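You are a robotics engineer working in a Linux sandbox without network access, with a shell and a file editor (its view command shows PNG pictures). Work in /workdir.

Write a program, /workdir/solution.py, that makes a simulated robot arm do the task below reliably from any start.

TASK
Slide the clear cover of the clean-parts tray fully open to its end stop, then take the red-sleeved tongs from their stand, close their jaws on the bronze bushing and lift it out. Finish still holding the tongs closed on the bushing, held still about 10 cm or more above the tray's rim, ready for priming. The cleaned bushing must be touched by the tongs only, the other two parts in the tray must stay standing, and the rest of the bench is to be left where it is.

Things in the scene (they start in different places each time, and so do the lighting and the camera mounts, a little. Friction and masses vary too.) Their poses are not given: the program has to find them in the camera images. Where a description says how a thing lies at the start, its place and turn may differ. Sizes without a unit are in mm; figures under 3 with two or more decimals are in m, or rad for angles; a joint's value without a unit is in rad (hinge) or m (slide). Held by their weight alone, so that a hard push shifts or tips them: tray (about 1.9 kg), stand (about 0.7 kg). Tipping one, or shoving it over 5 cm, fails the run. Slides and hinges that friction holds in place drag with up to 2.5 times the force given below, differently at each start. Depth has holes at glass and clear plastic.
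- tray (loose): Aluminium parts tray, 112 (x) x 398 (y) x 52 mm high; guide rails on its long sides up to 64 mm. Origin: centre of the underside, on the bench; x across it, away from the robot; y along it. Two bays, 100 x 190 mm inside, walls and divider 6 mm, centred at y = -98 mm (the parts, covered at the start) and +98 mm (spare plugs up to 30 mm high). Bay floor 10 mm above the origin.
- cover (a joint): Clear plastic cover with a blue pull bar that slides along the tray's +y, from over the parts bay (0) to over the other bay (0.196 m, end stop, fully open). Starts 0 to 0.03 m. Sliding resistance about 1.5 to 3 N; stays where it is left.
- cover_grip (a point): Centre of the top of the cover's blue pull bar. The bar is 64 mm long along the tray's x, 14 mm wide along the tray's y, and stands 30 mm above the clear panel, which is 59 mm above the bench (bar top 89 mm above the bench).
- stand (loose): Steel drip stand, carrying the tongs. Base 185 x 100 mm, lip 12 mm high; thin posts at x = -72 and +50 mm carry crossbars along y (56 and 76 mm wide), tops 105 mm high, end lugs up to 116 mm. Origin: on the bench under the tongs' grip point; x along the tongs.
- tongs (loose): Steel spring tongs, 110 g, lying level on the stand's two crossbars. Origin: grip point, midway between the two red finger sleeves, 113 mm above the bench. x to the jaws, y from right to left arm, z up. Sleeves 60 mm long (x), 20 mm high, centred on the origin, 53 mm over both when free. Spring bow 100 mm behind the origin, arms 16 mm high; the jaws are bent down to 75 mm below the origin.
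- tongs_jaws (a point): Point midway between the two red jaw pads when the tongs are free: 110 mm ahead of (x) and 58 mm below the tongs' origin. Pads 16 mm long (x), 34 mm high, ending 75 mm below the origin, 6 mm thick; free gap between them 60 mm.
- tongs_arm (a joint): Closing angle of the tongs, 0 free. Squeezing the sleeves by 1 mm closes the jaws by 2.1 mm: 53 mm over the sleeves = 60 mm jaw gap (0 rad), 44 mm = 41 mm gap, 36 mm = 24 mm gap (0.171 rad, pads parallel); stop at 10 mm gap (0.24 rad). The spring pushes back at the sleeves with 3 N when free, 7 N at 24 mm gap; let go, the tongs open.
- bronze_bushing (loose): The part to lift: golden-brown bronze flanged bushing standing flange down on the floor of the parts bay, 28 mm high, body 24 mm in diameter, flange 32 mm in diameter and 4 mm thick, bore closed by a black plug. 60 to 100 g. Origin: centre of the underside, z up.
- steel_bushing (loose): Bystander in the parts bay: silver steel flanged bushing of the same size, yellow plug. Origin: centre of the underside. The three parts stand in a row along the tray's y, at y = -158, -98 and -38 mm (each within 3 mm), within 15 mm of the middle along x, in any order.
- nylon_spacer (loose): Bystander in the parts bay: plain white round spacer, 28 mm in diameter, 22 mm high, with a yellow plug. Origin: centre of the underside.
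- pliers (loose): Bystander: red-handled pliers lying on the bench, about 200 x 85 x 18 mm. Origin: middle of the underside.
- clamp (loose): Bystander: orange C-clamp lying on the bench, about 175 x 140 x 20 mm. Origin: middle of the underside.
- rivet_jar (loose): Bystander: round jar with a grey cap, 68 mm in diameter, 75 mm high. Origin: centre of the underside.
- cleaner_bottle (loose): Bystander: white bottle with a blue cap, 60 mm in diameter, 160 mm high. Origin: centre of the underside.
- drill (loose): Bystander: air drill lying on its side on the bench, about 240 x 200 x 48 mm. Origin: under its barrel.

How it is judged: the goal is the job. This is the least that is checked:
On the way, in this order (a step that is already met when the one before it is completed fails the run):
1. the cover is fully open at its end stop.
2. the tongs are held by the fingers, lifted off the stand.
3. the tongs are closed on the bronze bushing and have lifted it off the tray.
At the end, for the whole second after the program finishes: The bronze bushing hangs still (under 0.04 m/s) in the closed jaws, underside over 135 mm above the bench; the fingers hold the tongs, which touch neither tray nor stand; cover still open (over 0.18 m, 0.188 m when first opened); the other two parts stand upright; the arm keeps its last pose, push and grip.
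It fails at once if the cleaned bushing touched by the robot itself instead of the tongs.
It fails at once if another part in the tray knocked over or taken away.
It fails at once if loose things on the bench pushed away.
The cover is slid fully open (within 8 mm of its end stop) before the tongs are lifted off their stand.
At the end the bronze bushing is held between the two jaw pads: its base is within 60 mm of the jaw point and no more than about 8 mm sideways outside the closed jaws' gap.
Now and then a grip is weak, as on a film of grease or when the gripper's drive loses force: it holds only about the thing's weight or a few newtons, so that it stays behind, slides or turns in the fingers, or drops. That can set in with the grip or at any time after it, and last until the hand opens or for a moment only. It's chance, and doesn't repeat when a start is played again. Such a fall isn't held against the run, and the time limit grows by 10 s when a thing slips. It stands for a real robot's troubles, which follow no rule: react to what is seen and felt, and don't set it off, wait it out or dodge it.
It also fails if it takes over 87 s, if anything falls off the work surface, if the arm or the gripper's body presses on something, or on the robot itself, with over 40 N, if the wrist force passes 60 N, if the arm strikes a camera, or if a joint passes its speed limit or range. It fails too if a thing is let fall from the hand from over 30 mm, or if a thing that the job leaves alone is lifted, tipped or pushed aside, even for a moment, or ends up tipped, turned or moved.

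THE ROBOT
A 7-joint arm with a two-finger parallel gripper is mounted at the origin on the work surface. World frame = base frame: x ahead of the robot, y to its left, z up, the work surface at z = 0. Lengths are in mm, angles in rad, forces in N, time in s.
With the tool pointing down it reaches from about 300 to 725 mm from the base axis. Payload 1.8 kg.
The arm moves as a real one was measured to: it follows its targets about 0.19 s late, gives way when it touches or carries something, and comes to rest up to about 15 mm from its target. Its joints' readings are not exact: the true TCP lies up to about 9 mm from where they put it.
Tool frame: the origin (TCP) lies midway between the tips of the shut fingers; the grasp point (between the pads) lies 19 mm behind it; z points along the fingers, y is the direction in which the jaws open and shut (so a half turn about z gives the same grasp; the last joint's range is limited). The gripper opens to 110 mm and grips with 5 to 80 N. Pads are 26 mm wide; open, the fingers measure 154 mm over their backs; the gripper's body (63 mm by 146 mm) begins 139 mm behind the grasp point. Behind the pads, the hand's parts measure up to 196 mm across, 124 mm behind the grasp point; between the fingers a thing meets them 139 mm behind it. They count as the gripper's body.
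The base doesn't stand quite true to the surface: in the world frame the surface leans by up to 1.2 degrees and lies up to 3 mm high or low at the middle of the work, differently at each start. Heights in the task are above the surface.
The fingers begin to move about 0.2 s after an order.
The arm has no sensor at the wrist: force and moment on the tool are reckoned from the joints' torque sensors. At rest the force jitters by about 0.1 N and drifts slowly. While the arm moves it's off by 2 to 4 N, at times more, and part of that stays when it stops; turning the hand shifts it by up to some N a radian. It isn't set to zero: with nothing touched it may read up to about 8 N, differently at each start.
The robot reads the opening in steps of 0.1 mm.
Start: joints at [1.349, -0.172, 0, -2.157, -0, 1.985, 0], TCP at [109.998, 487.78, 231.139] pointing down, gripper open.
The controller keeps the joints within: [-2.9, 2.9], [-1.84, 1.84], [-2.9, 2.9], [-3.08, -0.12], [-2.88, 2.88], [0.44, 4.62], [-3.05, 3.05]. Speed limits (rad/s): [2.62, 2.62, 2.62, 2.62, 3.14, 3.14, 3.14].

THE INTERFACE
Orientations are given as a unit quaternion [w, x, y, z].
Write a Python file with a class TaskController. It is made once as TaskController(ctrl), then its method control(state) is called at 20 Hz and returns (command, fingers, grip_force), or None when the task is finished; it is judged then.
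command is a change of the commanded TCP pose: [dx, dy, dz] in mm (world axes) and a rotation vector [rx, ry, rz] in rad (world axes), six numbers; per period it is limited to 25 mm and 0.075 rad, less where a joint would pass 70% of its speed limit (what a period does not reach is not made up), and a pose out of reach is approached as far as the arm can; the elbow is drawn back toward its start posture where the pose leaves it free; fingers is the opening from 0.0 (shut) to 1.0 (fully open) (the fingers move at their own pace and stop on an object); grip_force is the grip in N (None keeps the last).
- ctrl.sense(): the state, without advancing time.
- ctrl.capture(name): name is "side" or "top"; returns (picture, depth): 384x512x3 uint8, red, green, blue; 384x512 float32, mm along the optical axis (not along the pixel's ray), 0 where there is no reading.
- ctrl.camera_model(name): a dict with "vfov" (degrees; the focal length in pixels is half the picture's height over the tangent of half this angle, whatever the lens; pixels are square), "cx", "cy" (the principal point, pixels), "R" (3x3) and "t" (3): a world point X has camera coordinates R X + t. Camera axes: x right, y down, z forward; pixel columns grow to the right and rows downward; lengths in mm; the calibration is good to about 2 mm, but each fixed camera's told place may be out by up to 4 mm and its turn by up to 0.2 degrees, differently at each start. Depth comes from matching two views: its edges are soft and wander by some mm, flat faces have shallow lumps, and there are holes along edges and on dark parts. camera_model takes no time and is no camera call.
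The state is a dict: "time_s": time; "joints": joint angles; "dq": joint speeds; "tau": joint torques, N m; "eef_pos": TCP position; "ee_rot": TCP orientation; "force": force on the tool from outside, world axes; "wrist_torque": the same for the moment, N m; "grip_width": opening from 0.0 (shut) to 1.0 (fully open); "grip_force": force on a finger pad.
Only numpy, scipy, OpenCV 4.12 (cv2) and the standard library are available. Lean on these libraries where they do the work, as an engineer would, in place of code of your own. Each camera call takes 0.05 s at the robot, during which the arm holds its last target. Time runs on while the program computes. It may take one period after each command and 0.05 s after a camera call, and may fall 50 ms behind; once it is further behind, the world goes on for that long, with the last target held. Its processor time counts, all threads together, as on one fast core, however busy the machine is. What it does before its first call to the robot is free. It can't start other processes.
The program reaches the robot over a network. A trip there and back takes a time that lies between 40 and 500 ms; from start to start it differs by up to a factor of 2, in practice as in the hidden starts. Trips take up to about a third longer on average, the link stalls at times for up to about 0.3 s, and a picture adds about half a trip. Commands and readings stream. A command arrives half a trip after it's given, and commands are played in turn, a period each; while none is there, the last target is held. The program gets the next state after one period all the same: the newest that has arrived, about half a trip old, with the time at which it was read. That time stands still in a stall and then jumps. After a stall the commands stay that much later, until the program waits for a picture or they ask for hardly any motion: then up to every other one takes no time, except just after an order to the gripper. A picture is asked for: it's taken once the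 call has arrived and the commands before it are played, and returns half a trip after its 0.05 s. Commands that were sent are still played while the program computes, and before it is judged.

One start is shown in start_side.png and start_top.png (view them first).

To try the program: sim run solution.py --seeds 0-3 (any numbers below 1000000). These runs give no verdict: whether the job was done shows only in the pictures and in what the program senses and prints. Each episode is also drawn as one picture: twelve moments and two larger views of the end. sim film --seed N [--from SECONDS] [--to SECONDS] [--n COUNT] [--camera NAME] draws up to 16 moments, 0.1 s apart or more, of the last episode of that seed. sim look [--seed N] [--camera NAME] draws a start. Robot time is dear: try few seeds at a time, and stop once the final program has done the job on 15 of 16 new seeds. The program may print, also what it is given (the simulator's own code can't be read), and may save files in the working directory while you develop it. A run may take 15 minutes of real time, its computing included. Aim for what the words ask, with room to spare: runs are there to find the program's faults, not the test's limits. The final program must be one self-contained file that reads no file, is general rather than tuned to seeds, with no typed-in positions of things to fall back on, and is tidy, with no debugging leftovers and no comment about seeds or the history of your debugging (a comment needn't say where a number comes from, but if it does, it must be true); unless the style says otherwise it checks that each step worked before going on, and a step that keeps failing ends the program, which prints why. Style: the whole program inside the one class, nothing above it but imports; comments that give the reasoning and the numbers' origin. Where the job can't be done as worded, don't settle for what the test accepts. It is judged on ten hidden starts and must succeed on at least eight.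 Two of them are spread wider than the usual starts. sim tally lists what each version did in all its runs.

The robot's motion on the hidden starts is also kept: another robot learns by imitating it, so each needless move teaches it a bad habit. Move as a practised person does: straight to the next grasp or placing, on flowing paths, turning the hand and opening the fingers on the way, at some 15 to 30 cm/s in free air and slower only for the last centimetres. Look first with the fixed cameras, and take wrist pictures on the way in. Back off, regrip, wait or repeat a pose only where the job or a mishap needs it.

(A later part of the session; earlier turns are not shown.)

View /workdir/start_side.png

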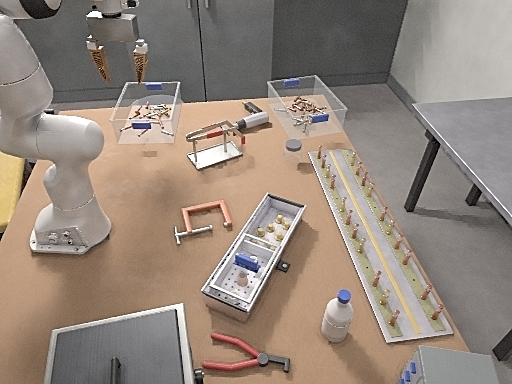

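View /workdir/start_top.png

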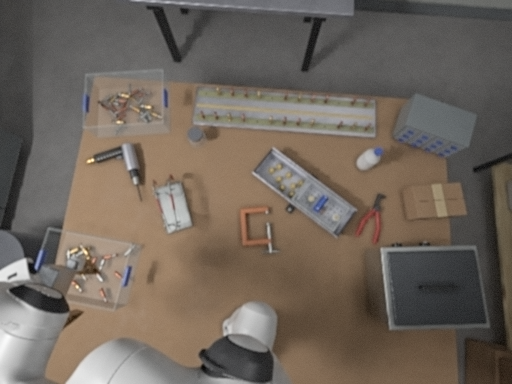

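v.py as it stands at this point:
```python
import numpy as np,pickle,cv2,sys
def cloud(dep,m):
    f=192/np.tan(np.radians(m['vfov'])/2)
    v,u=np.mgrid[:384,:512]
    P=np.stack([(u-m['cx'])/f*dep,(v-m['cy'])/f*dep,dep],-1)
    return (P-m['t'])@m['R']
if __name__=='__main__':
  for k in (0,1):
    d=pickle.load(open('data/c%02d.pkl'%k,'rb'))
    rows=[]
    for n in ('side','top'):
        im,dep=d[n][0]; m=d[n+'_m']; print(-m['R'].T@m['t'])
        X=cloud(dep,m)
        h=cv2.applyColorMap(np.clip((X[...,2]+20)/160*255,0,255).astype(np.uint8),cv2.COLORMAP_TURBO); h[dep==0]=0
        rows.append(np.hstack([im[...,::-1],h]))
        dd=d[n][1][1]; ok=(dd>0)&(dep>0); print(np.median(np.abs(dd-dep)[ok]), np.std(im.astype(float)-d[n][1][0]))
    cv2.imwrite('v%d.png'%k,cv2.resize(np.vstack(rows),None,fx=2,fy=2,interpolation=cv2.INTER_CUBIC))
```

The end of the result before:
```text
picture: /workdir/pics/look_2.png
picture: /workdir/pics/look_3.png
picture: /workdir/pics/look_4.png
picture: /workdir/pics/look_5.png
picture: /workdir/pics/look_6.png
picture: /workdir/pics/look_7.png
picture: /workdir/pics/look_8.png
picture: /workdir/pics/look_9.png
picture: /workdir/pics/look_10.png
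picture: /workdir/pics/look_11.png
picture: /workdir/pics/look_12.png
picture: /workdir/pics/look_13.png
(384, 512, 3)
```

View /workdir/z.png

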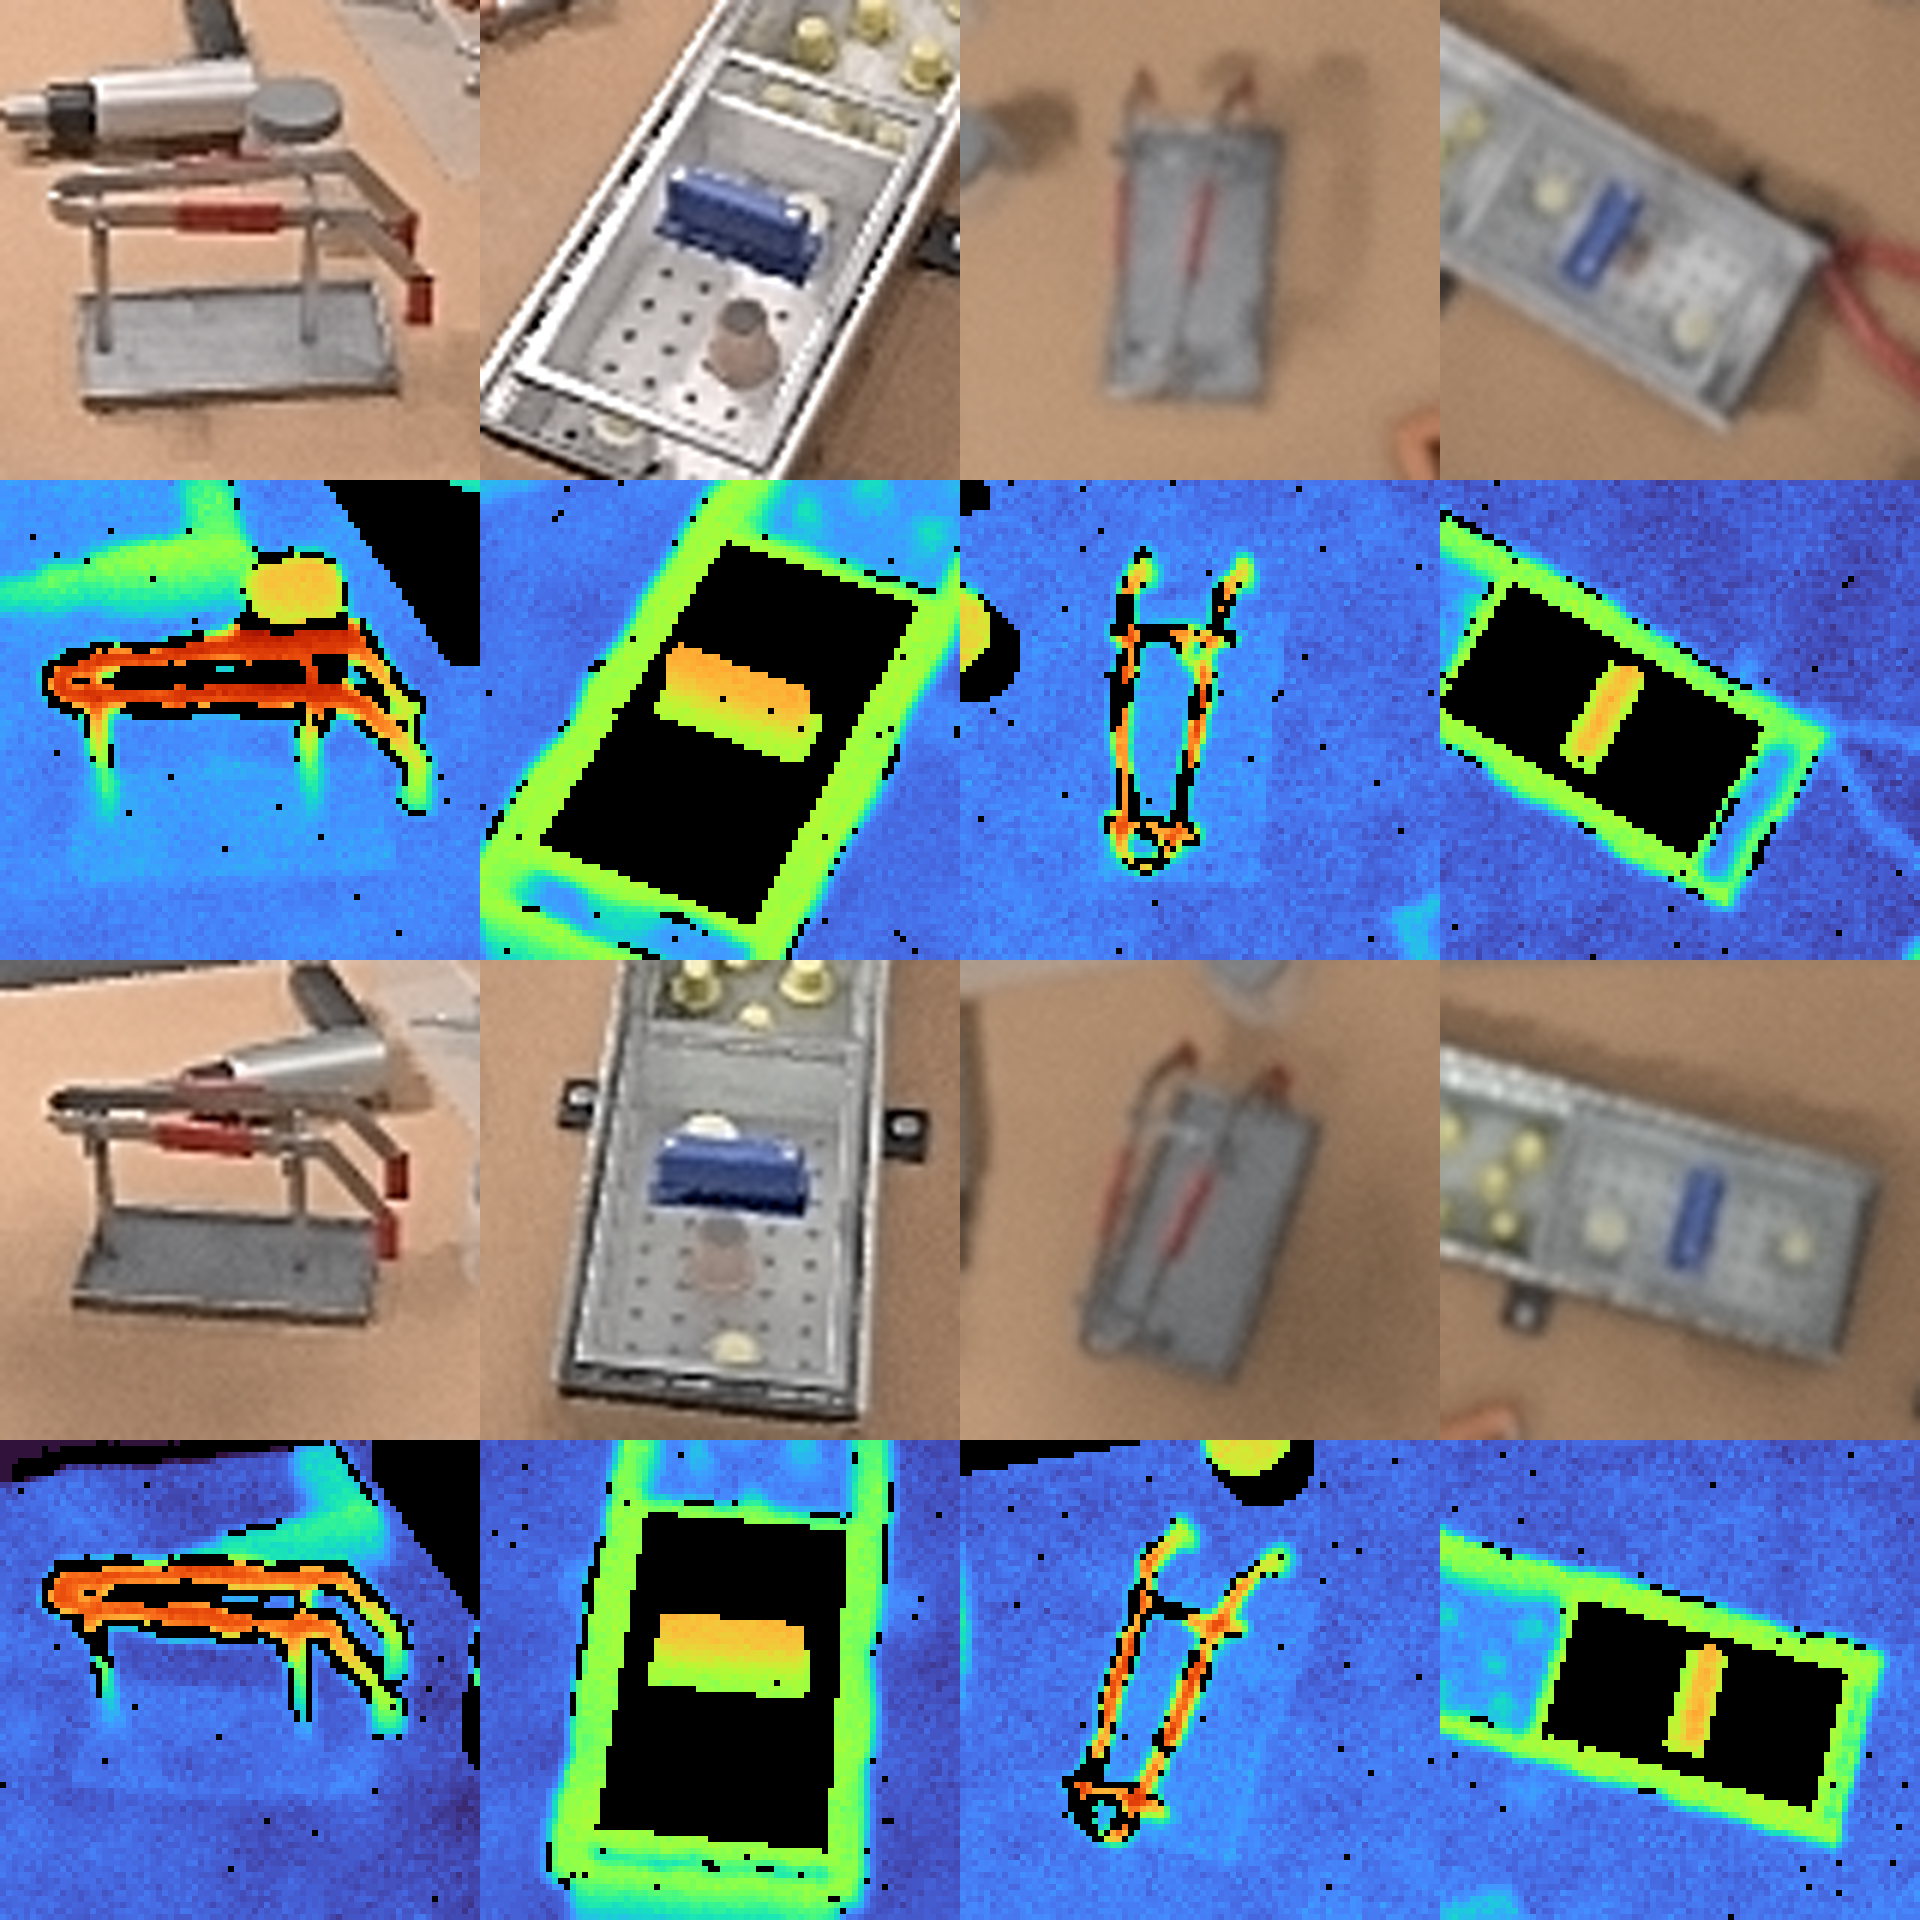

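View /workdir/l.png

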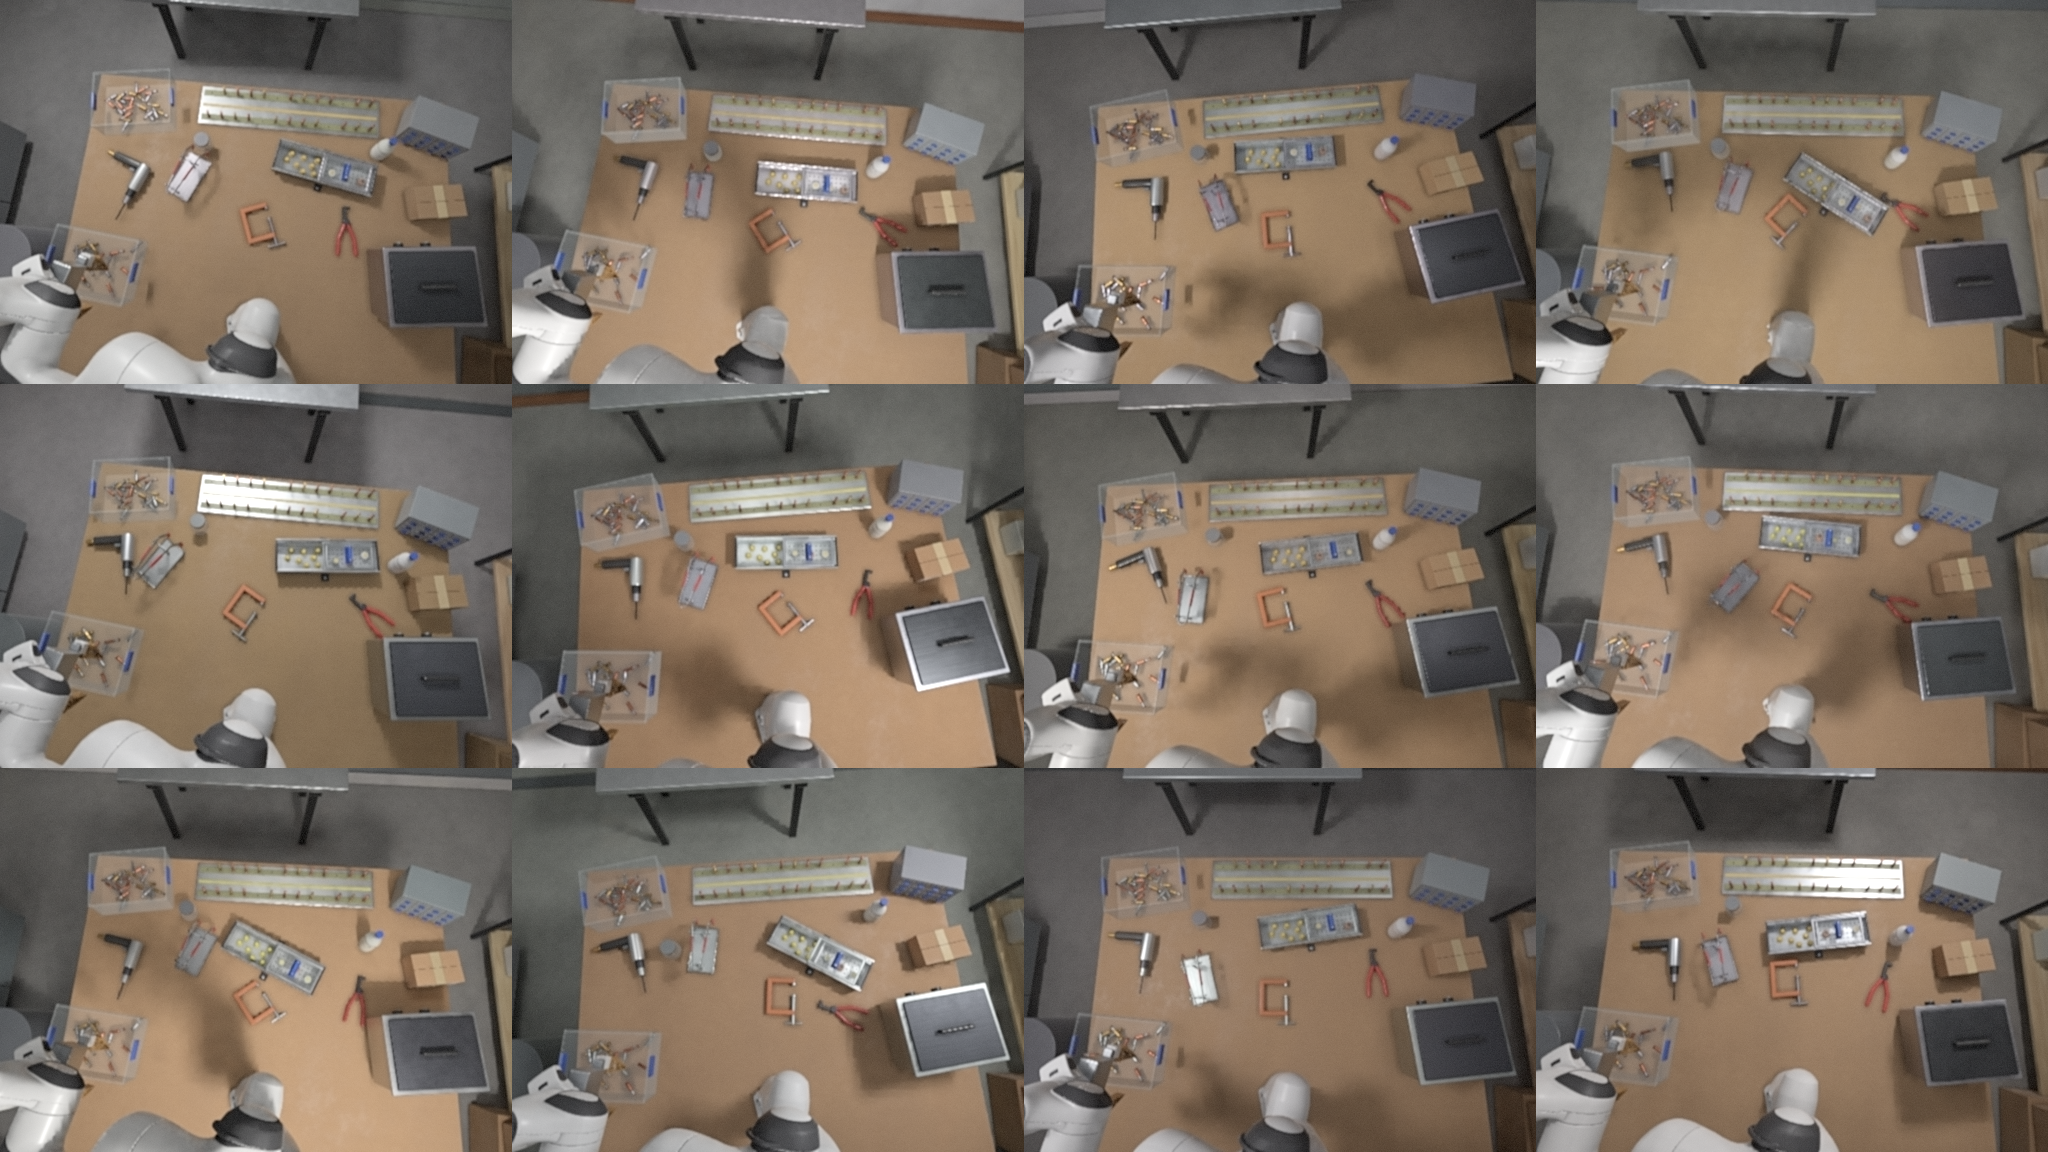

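```bash
cd /workdir; cat > p.py <<'E'
import numpy as np,pickle,cv2
from v import cloud
rows=[]
for k in (0,1):
    d=pickle.load(open('data/c%02d.pkl'%k,'rb')); r=[]
    for n in ('side','top'):
      for j in (0,1):
        im,dep=d[n][j];X=cloud(dep,d[n+'_m'])
        m=(dep>0)&(X[...,0]>200)&(X[...,0]<700)&(abs(X[...,1])<400)&(abs(X[...,2])<25)
        P=X[m];w=np.ones(len(P),bool)
        A=np.c_[P[:,0]-500,P[:,1],np.ones(len(P))]
        for t in (10,6,5,5):
            c=np.linalg.lstsq(A[w],P[w,2],rcond=None)[0];e=P[:,2]-A@c;w=abs(e)<t
        print(k,n,np.degrees(c[:2]),c[2],e[w].std())
        h=X[...,2]-c[0]*(X[...,0]-500)-c[1]*X[...,1]-c[2]
        h=cv2.applyColorMap(np.clip((cv2.medianBlur(h.astype('f4'),5)+8)/16*255,0,255).astype(np.uint8),cv2.COLORMAP_TURBO); r.append(h)
    rows.append(np.hstack(r))
cv2.imwrite('z.png',np.vstack(rows))
# metric plots of side and top clouds
d=pickle.load(open('data/c00.pkl','rb'));out=[]
for n in ('side','top'):
    im,dep=d[n][0];X=cloud(dep,d[n+'_m']);ok=dep>0;P=X[ok];C=im[ok][:,::-1]
    for (a,b,c0,sel) in ((0,1,(500,250),lambda P:(P[:,2]>30)),(0,2,(500,100),lambda P:(abs(P[:,1]-250)<80)),(0,2,(110,330),lambda P:(abs(P[:,1]-488)<80)),(1,2,(488,330),lambda P:(abs(P[:,0]-110)<110))):
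        I=np.full((500,500,3),40,np.uint8);s=sel(P)
        for g in range(-100,1000,50):
            cv2.line(I,(int(250+(g-c0[0])*1.6),0),(int(250+(g-c0[0])*1.6),500),(80,80,80));cv2.line(I,(0,int(250-(g-c0[1])*1.6)),(500,int(250-(g-c0[1])*1.6)),(80,80,80))
        for p,c in zip(P[s],C[s]): cv2.circle(I,(int(250+(p[a]-c0[0])*1.6),int(250-(p[b]-c0[1])*1.6)),2,tuple(map(int,c)),-1)
        out.append(I)
cv2.imwrite('z2.png',np.vstack([np.hstack(out[:4]),np.hstack(out[4:])]))
E
python3 p.py
```

View /workdir/z.png

View /workdir/z2.png

```text
0 side [-0.20008189  0.80268679] 4.070475624583097 2.092003463794695
0 side [-0.19427265  0.7824393 ] 4.057820991023924 2.064704028166143
0 top [-0.02448795  0.73214148] 0.6900770471859404 2.3228299779863777
0 top [-0.01543835  0.72838931] 0.7386177317920342 2.3333818618646465
1 side [-1.01086685 -0.09987162] -2.2122708366355592 2.070228408429051
1 side [-1.01851433 -0.10764151] -2.2023495637848916 2.0361407940138596
1 top [-0.9598375   0.10094609] 2.525973154070097 2.3527140566342486
1 top [-1.06631565  0.12424075] 2.4075473087475316 2.3511471798188994
```

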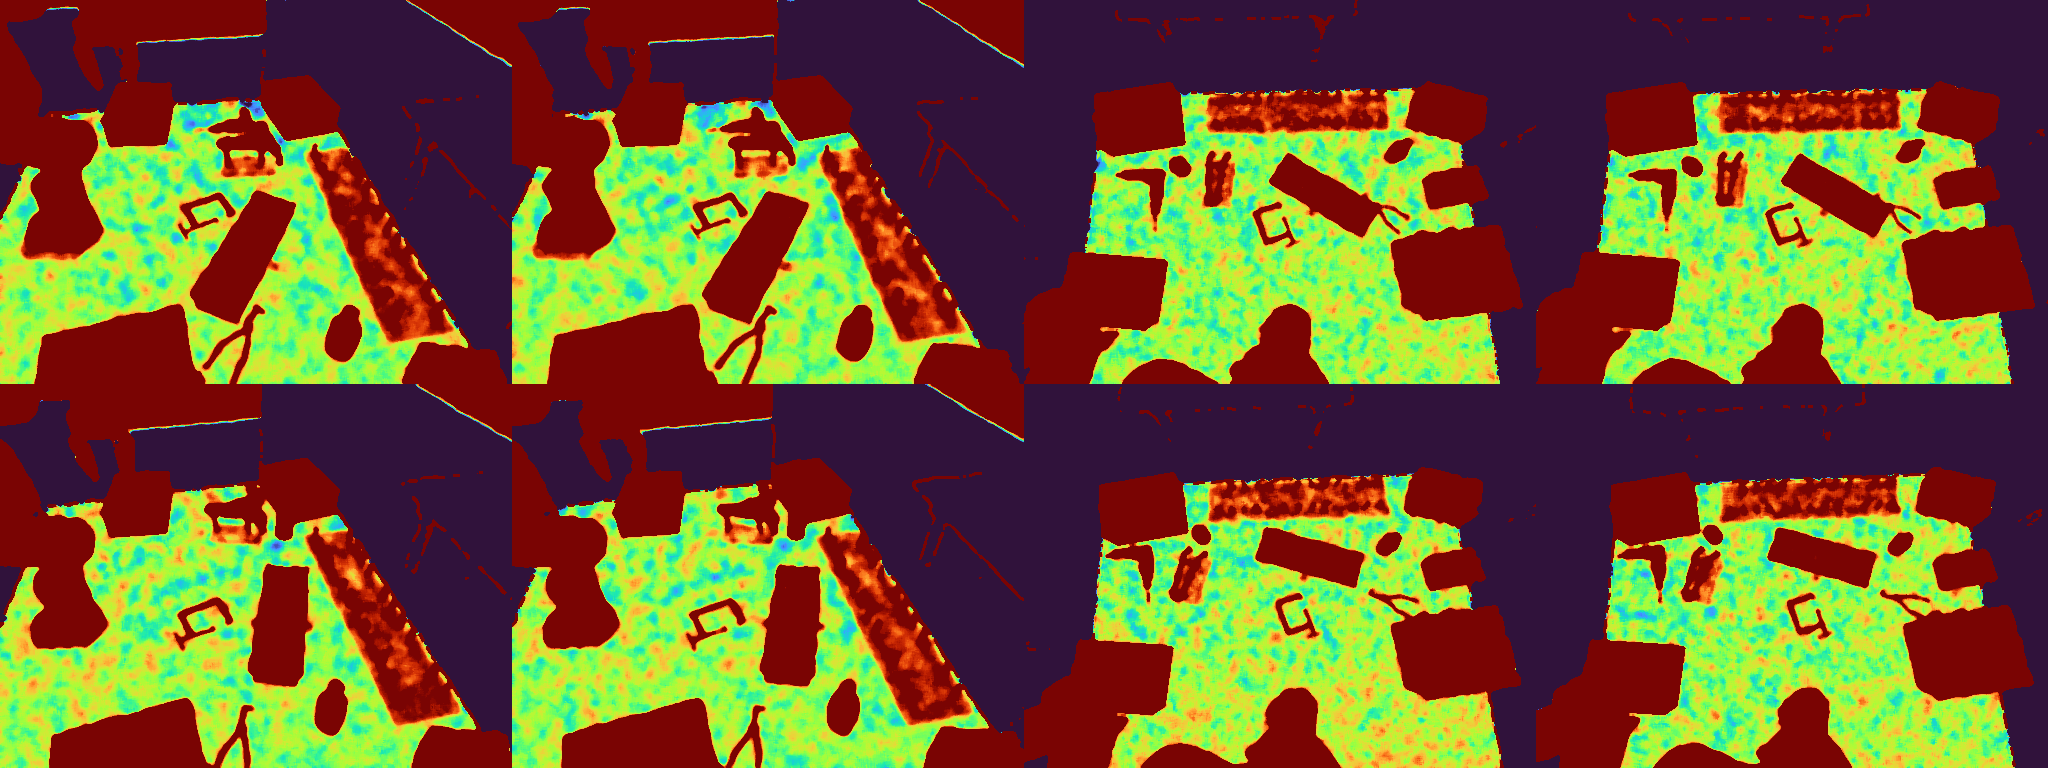

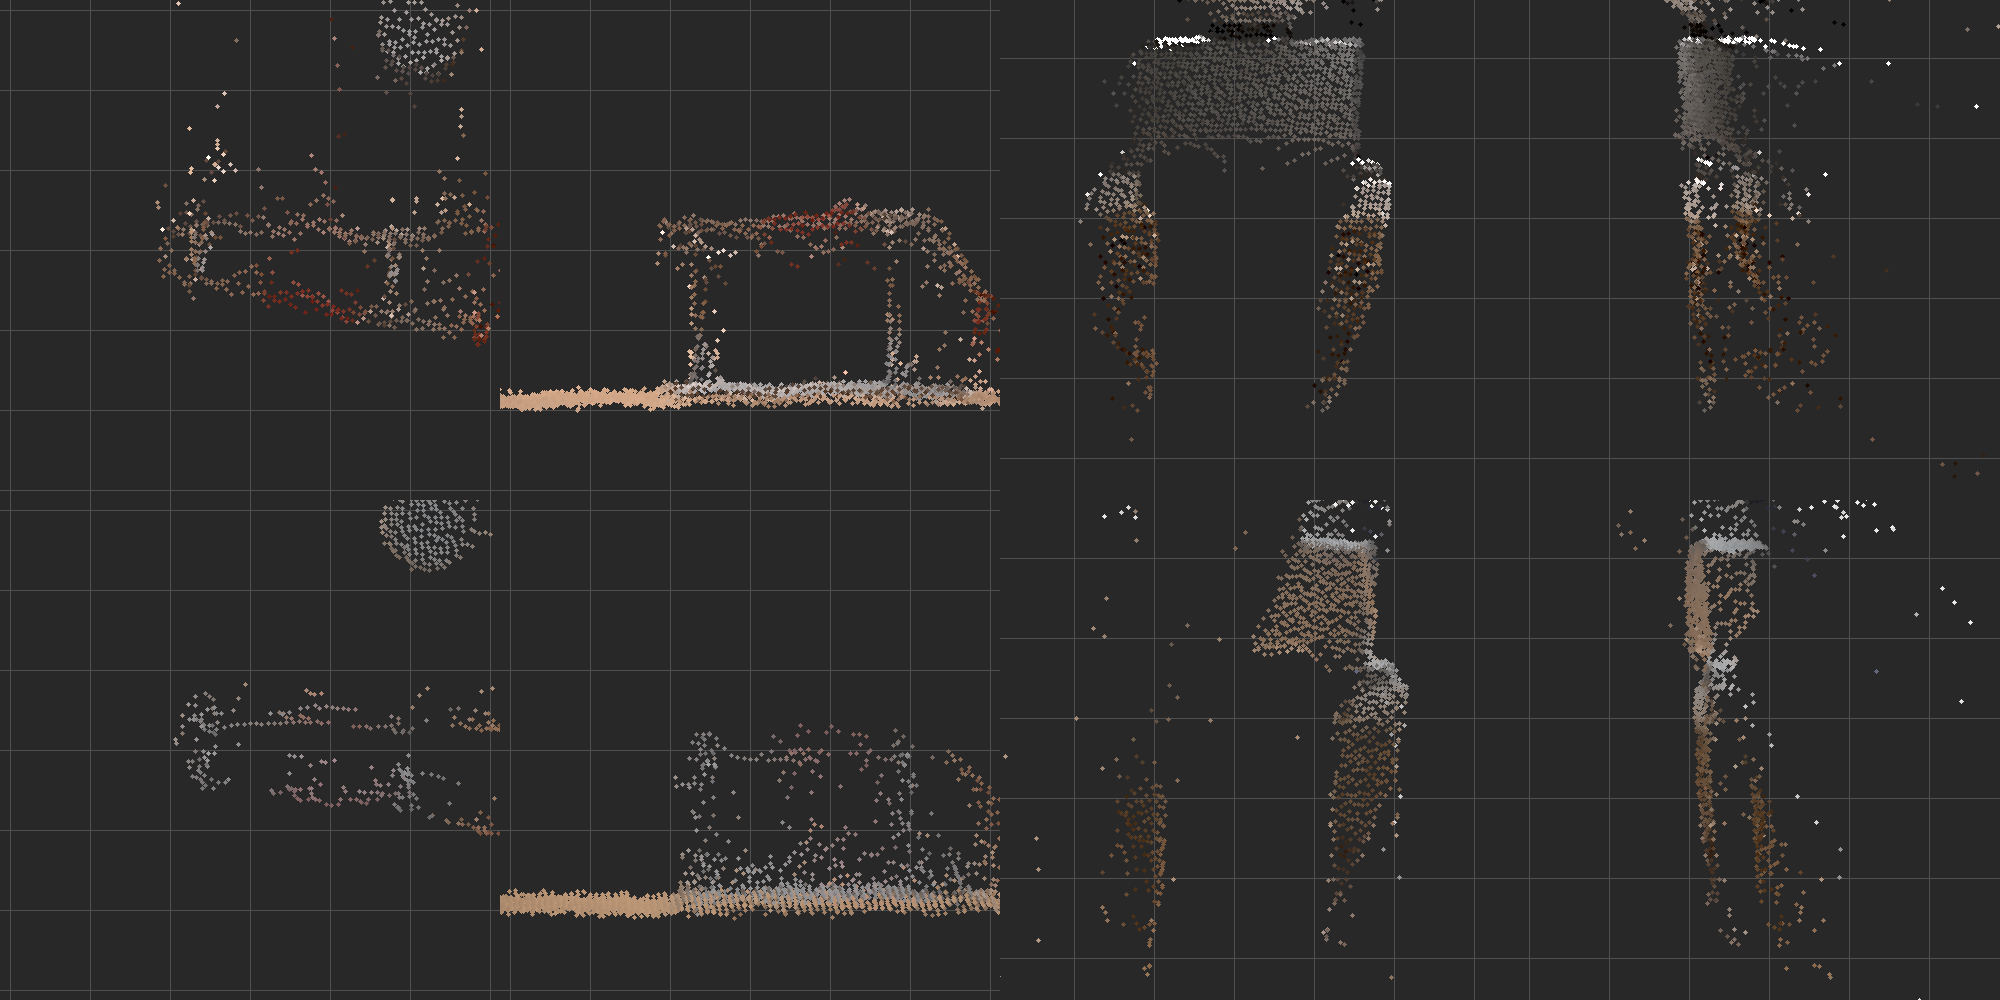

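```bash
cd /workdir; cat > per.py <<'E'
import itertools

import cv2
import numpy as np
from scipy.ndimage import map_coordinates
from scipy.optimize import least_squares
from scipy.spatial.transform import Rotation as Rot


class TaskController:
    CORNERS = np.array(list(itertools.product((-1.0, 1.0), repeat=3)))

    def __init__(self, ctrl):
        self.ctrl = ctrl
        self.cams = {}

    @staticmethod
    def rz(yaw):
        c, s = np.cos(yaw), np.sin(yaw)
        return np.array([[c, -s, 0], [s, c, 0], [0, 0, 1.0]])

    def set_up_camera(self, name, rgb, depth):
        m = self.ctrl.camera_model(name)
        R, t = np.array(m["R"], float), np.array(m["t"], float)
        f = depth.shape[0] / 2 / np.tan(np.radians(m["vfov"]) / 2)
        v, u = np.indices(depth.shape)
        rays = np.stack([(u - m["cx"]) / f, (v - m["cy"]) / f, np.ones(u.shape)], -1)
        pts = (rays[::3, ::3] * depth[::3, ::3, None] - t) @ R
        reach = np.hypot(pts[..., 0], pts[..., 1])
        ok = (depth[::3, ::3] > 0) & (reach > 250) & (reach < 750) & (pts[..., 0] > 200) & (abs(pts[..., 2]) < 25)
        pts, colours = pts[ok], rgb[::3, ::3][ok]
        A = np.c_[pts[:, :2], np.ones(len(pts))]
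        flat = np.ones(len(pts), bool)
        for tolerance in (10, 6, 4, 4, 4):
            plane = np.linalg.lstsq(A[flat], pts[flat, 2], rcond=None)[0]
            flat = abs(pts[:, 2] - A @ plane) < tolerance
        tilt = Rot.from_rotvec([plane[1], -plane[0], 0]).as_matrix()
        origin = np.array([0, 0, plane[2]])
        r, g, b = np.median(colours[flat], axis=0)
        R, t = R @ tilt, R @ origin + t
        self.cams[name] = dict(R=R, t=t, f=f, c=np.array([m["cx"], m["cy"]]), eye=-R.T @ t,
                               rays=(rays @ R).astype(np.float32), tilt=tilt, origin=origin,
                               tan=(r - g) / max(g - b, 10.0))

    def look(self, name):
        rgb, depth = self.ctrl.capture(name)
        if name not in self.cams:
            self.set_up_camera(name, rgb, depth)
        cam = self.cams[name]
        pts = cam["rays"] * depth[..., None] + cam["eye"].astype(np.float32)
        r, g, b = cv2.split(rgb.astype(np.float32))
        return dict(cam, rgb=rgb, pts=pts, seen=depth > 0, depth=depth,
                    red=np.maximum(r - g - cam["tan"] * np.maximum(g - b, 0), 0),
                    blue=np.maximum(b - np.maximum(r, g), 0))

    @staticmethod
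    def project(view, pts):
        q = pts @ view["R"].T + view["t"]
        return q[..., :2] / q[..., 2:] * view["f"] + view["c"]

    def sample(self, view, image, pts):
        uv = self.project(view, pts)
        return map_coordinates(image, [uv[..., 1], uv[..., 0]], order=1)

    def box(self, centre, size):
        return np.array(centre, float) + self.CORNERS * size / 2

    def fit_outline(self, view, channel, shapes, start, steps, prior=None):
        start, steps = np.array(start, float), np.array(steps, float)
        uv = np.vstack([self.project(view, s) for s, ink in shapes(start) if ink])
        lo = np.clip(np.floor(uv.min(0)).astype(int) - 7, 0, None)
        hi = np.ceil(uv.max(0)).astype(int) + 8
        patch = view[channel][lo[1]:hi[1], lo[0]:hi[0]]
        def draw(p, blur):
            canvas = np.zeros((patch.shape[0] * 4, patch.shape[1] * 4), np.uint8)
            for s, ink in sorted(shapes(p), key=lambda e: -np.linalg.norm(e[0].mean(0) - view["eye"])):
                fine = ((self.project(view, s) - lo + 0.5) * 4 - 0.5) * 16
                cv2.fillConvexPoly(canvas, cv2.convexHull(fine.round().astype(np.int32)), int(255*ink), cv2.LINE_8, 4)
            small = cv2.resize(canvas, patch.shape[::-1], interpolation=cv2.INTER_AREA)
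            return cv2.GaussianBlur(small.astype(np.float32), (0, 0), np.hypot(blur, 0.8)).ravel()
        p = start.copy()
        for blur in (2.0, 0.7):
            target = cv2.GaussianBlur(patch, (0, 0), blur).ravel()
            target = target / (np.linalg.norm(target) + 1e-6)
            def error(p):
                model = draw(p, blur)
                return model / (np.linalg.norm(model) + 1e-6) - target
            def jac(p):
                return np.stack([(error(p + d) - error(p - d)) / (2 * d.sum()) for d in np.diag(steps)], 1)
            fit = least_squares(error, p, jac, x_scale=steps, max_nfev=6, ftol=2e-3)
            p = fit.x
        self.dbg=(lo,patch,draw(p,0.1).reshape(patch.shape))
        return p, 1 - fit.cost

    def tongs_shapes(self, origin, R, width=53.0):
        half = (width - 36) / 200
        out = []
        for side in (-1, 1):
            hinge = np.array([-100, 15.0 * side, 0])
            turn = self.rz(side * half)
            for centre, size, ink in (((0, 0, 0), (60, 6, 20), 1), ((110, 0, -58), (16, 6, 34), 1)):
                pts = (self.box(centre, size) + [100, 0, 0]) @ turn.T + hinge
                out.append((pts @ R.T + origin, ink))
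        return out

    def find_tongs(self, side, top):
        gx, gy = np.mgrid[150:800:4.0, -600:600:4.0]
        grid = np.stack([gx, gy, np.full(gx.shape, 116.0)], -1).reshape(-1, 3)
        red = [cv2.dilate(v["red"], np.ones((2, 2))) for v in (side, top)]
        red = [cv2.GaussianBlur(v["red"], (0,0),1.0) for v in (side, top)]
        both = np.minimum(self.sample(side, red[0], grid), self.sample(top, red[1], grid))
        seeds = grid[np.argsort(-both)[:150]] - [0, 0, 3]
        marks = np.array([[x, s * y, z] for s in (-1, 1) for x, y, z in
                          ((-22, 22, 5), (0, 24, 5), (22, 26, 5), (110, 33, -50), (110, 33, -66))])
        best = (-1, None)
        for yaw in np.radians(np.arange(-180, 180, 5)):
            R = self.rz(yaw)
            origins = np.vstack([seeds + R[:, 1] * 24, seeds - R[:, 1] * 24])
            pts = origins[:, None] + marks @ R.T
            score = sum(np.sqrt(self.sample(v, r, pts)).mean(1) for v, r in zip((side, top), red))
            if score.max() > best[0]:
                best = (score.max(), np.r_[origins[score.argmax(), :2], yaw])
        shapes = lambda p: self.tongs_shapes([p[0], p[1], 113], self.rz(p[2]))
        res=[]
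        for v in (side,top):
            res.append(self.fit_outline(v, "red", shapes, best[1], (1, 1, 0.012))+(self.dbg,))
        return best,res

    @staticmethod
    def box_distance(pts, boxes):
        q = abs(pts[:, None] - boxes[:, :3]) - boxes[:, 3:] / 2
        return (np.linalg.norm(np.maximum(q, 0), axis=2) + np.minimum(q.max(2), 0)).min(1)

    TRAY = np.array([[53, 0, 32, 6, 398, 64], [-53, 0, 32, 6, 398, 64], [0, 196, 26, 112, 6, 52], [0, -196, 26, 112, 6, 52]], float)

    def fit_tray(self, view, pose):
        pts = view["pts"][view["seen"] & (abs(view["pts"][..., 2] - 52) < 16)]
        for _ in range(2):
            local = (pts - [pose[0], pose[1], 0]) @ self.rz(pose[2])
            ends = abs(local[:, 1]) > 185
            near = pts[(abs(local[:, 0]) < 72) & (abs(local[:, 1]) < 215) & (ends | (abs(local[:, 0]) > 40))]
            near = near[::1+len(near)//800]
            fit = least_squares(lambda p: self.box_distance((near - [p[0], p[1], 0]) @ self.rz(p[2]), self.TRAY),
                                pose, loss="soft_l1", f_scale=3.0, x_scale=(1, 1, 0.005), ftol=1e-3, max_nfev=10)
            pose = fit.x
        return pose

    def find_tray(self, side, top):
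        z = top["pts"][..., 2]
        mask = (top["blue"] > 20) & top["seen"] & (z > 65) & (z < 100)
        n, labels, stats, _ = cv2.connectedComponentsWithStats(mask.astype(np.uint8))
        rim = cv2.GaussianBlur((top["seen"] & (abs(z - 52) < 18)).astype(np.float32), (0, 0), 1.0)
        marks = np.array([[x, y, 58] for x in (-53, 53) for y in range(-190, 191, 20)] +
                         [[x, y, 55] for x in range(-40, 41, 10) for y in (-196, 196)], float)
        best = (0, None, None)
        for k in np.flatnonzero(stats[:, 4] > 25)[1:]:
            bar = top["pts"][labels == k].mean(0) * [1, 1, 0]
            along = np.arange(-105, 106, 5.0)
            for yaw in np.radians(np.arange(-90, 90, 2)):
                R = self.rz(yaw)
                origins = bar - along[:, None] * R[:, 1]
                score = self.sample(top, rim, origins[:, None] + marks @ R.T).mean(1)
                if score.max() > best[0]:
                    best = (score.max(), np.r_[origins[score.argmax(), :2], yaw], bar)
        return best

    def fit_bar(self, view, xy, yaw):
        shapes = lambda p: [(self.box((0, 0, 74), (64, 14, 30)) @ self.rz(yaw).T + [p[0], p[1], 0], 1)]
        return self.fit_outline(view, "blue", shapes, xy, (1, 1))
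E
cat > t1.py <<'E'
import pickle,sys,time,numpy as np,cv2
from per import *
np.set_printoptions(precision=3,suppress=True)
class C:
    def __init__(s,d): s.d=d;s.j=0
    def capture(s,n): return s.d[n][s.j]
    def camera_model(s,n): return s.d[n+'_m']
ims=[]
def show(d):
    lo,p,m=d;I=np.zeros((70,80,3),np.uint8);h,w=p.shape;h=min(h,70);w=min(w,80)
    I[:h,:w,2]=(p/p.max()*255)[:h,:w];I[:h,:w,1]=m[:h,:w];ims.append(cv2.resize(I,None,fx=6,fy=6,interpolation=0))
for k in (0,1):
  for j in (0,1):
    c=C(pickle.load(open('data/c%02d.pkl'%k,'rb')));c.j=j;T=TaskController(c)
    t=time.time();s,tp=T.look('side'),T.look('top');t1=time.time()
    b,res=T.find_tongs(s,tp);t2=time.time()
    print(k,b,[r[:2] for r in res])
    if j==0: [show(r[2]) for r in res]
    sc,pose,bar=T.find_tray(s,tp);t3=time.time();print(sc,pose,bar)
    for v in (s,tp):
        p=T.fit_tray(v,pose);xy,q=T.fit_bar(v,bar[:2],p[2]);print('  ',p,xy,q,(xy-p[:2])@T.rz(p[2])[:2,:2])
        if j==0: show(T.dbg)
    print('t',t1-t,t2-t1,t3-t2,time.time()-t3)
cv2.imwrite('z.png',np.vstack([np.hstack(ims[:4]),np.hstack(ims[4:])]))
E
OMP_NUM_THREADS=1 python3 t1.py
```

View /workdir/z.png

```text
0 (np.float64(9.689517302729666), array([539.908, 240.091,  -0.087])) [(array([539.186, 238.82 ,  -0.097]), np.float64(0.8882084918305118)), (array([544.944, 242.553,  -0.093]), np.float64(0.8903703859383462))]
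0.79782605 [ 483.323 -156.845   -0.559] [ 443.579 -220.449    0.   ]
   [ 480.691 -163.421   -0.573] [ 441.196 -228.727] 0.9685082 [  2.236 -76.287]
   [ 485.819 -159.901   -0.571] [ 443.139 -219.007] 0.94949186 [ -3.991 -72.795]
t 0.029572248458862305 0.06726360321044922 0.03632998466491699 0.03569960594177246
0 (np.float64(9.647190863900057), array([539.908, 240.091,  -0.087])) [(array([539.311, 239.187,  -0.102]), np.float64(0.8912259693931882)), (array([545.508, 242.408,  -0.083]), np.float64(0.8909314237242436))]
0.8103795 [ 483.058 -156.791   -0.559] [ 443.314 -220.395    0.   ]
   [ 480.839 -162.753   -0.568] [ 441.135 -228.753] 0.9678335 [  2.011 -76.996]
   [ 484.972 -160.326   -0.57 ] [ 443.168 -218.996] 0.94847405 [ -3.536 -71.953]
t 0.030714750289916992 0.07059216499328613 0.0355532169342041 0.033446311950683594
1 (np.float64(10.318103271041837), array([503.788, 364.818,  -0.262])) [(array([508.316, 364.415,  -0.317]), np.float64(0.9201265531142058)), (array([503.007, 369.912,  -0.312]), np.float64(0.9203526007998372))]
0.78001404 [562.534 -99.882  -0.314] [ 534.723 -185.477    0.   ]
   [ 573.389 -109.494   -0.325] [ 545.365 -196.644] 0.9803125 [  1.287 -91.536]
   [ 567.706 -102.222   -0.328] [ 537.01  -184.465] 0.9485954 [ -2.543 -87.748]
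t 0.02606511116027832 0.0723109245300293 0.03412365913391113 0.042196035385131836
1 (np.float64(10.26477058906728), array([503.788, 364.818,  -0.262])) [(array([508.377, 365.616,  -0.319]), np.float64(0.9236901191708181)), (array([503.157, 369.705,  -0.315]), np.float64(0.9146047962899869))]
0.7626452 [563.131 -99.457  -0.314] [ 535.32  -185.052    0.   ]
   [ 573.095 -109.455   -0.323] [ 545.319 -196.68 ] 0.9805217 [  1.378 -91.53 ]
   [ 568.164 -101.127   -0.326] [ 537.246 -184.51 ] 0.9487249 [ -2.544 -88.894]
t 0.018462657928466797 0.07085180282592773 0.03627276420593262 0.03686404228210449
```

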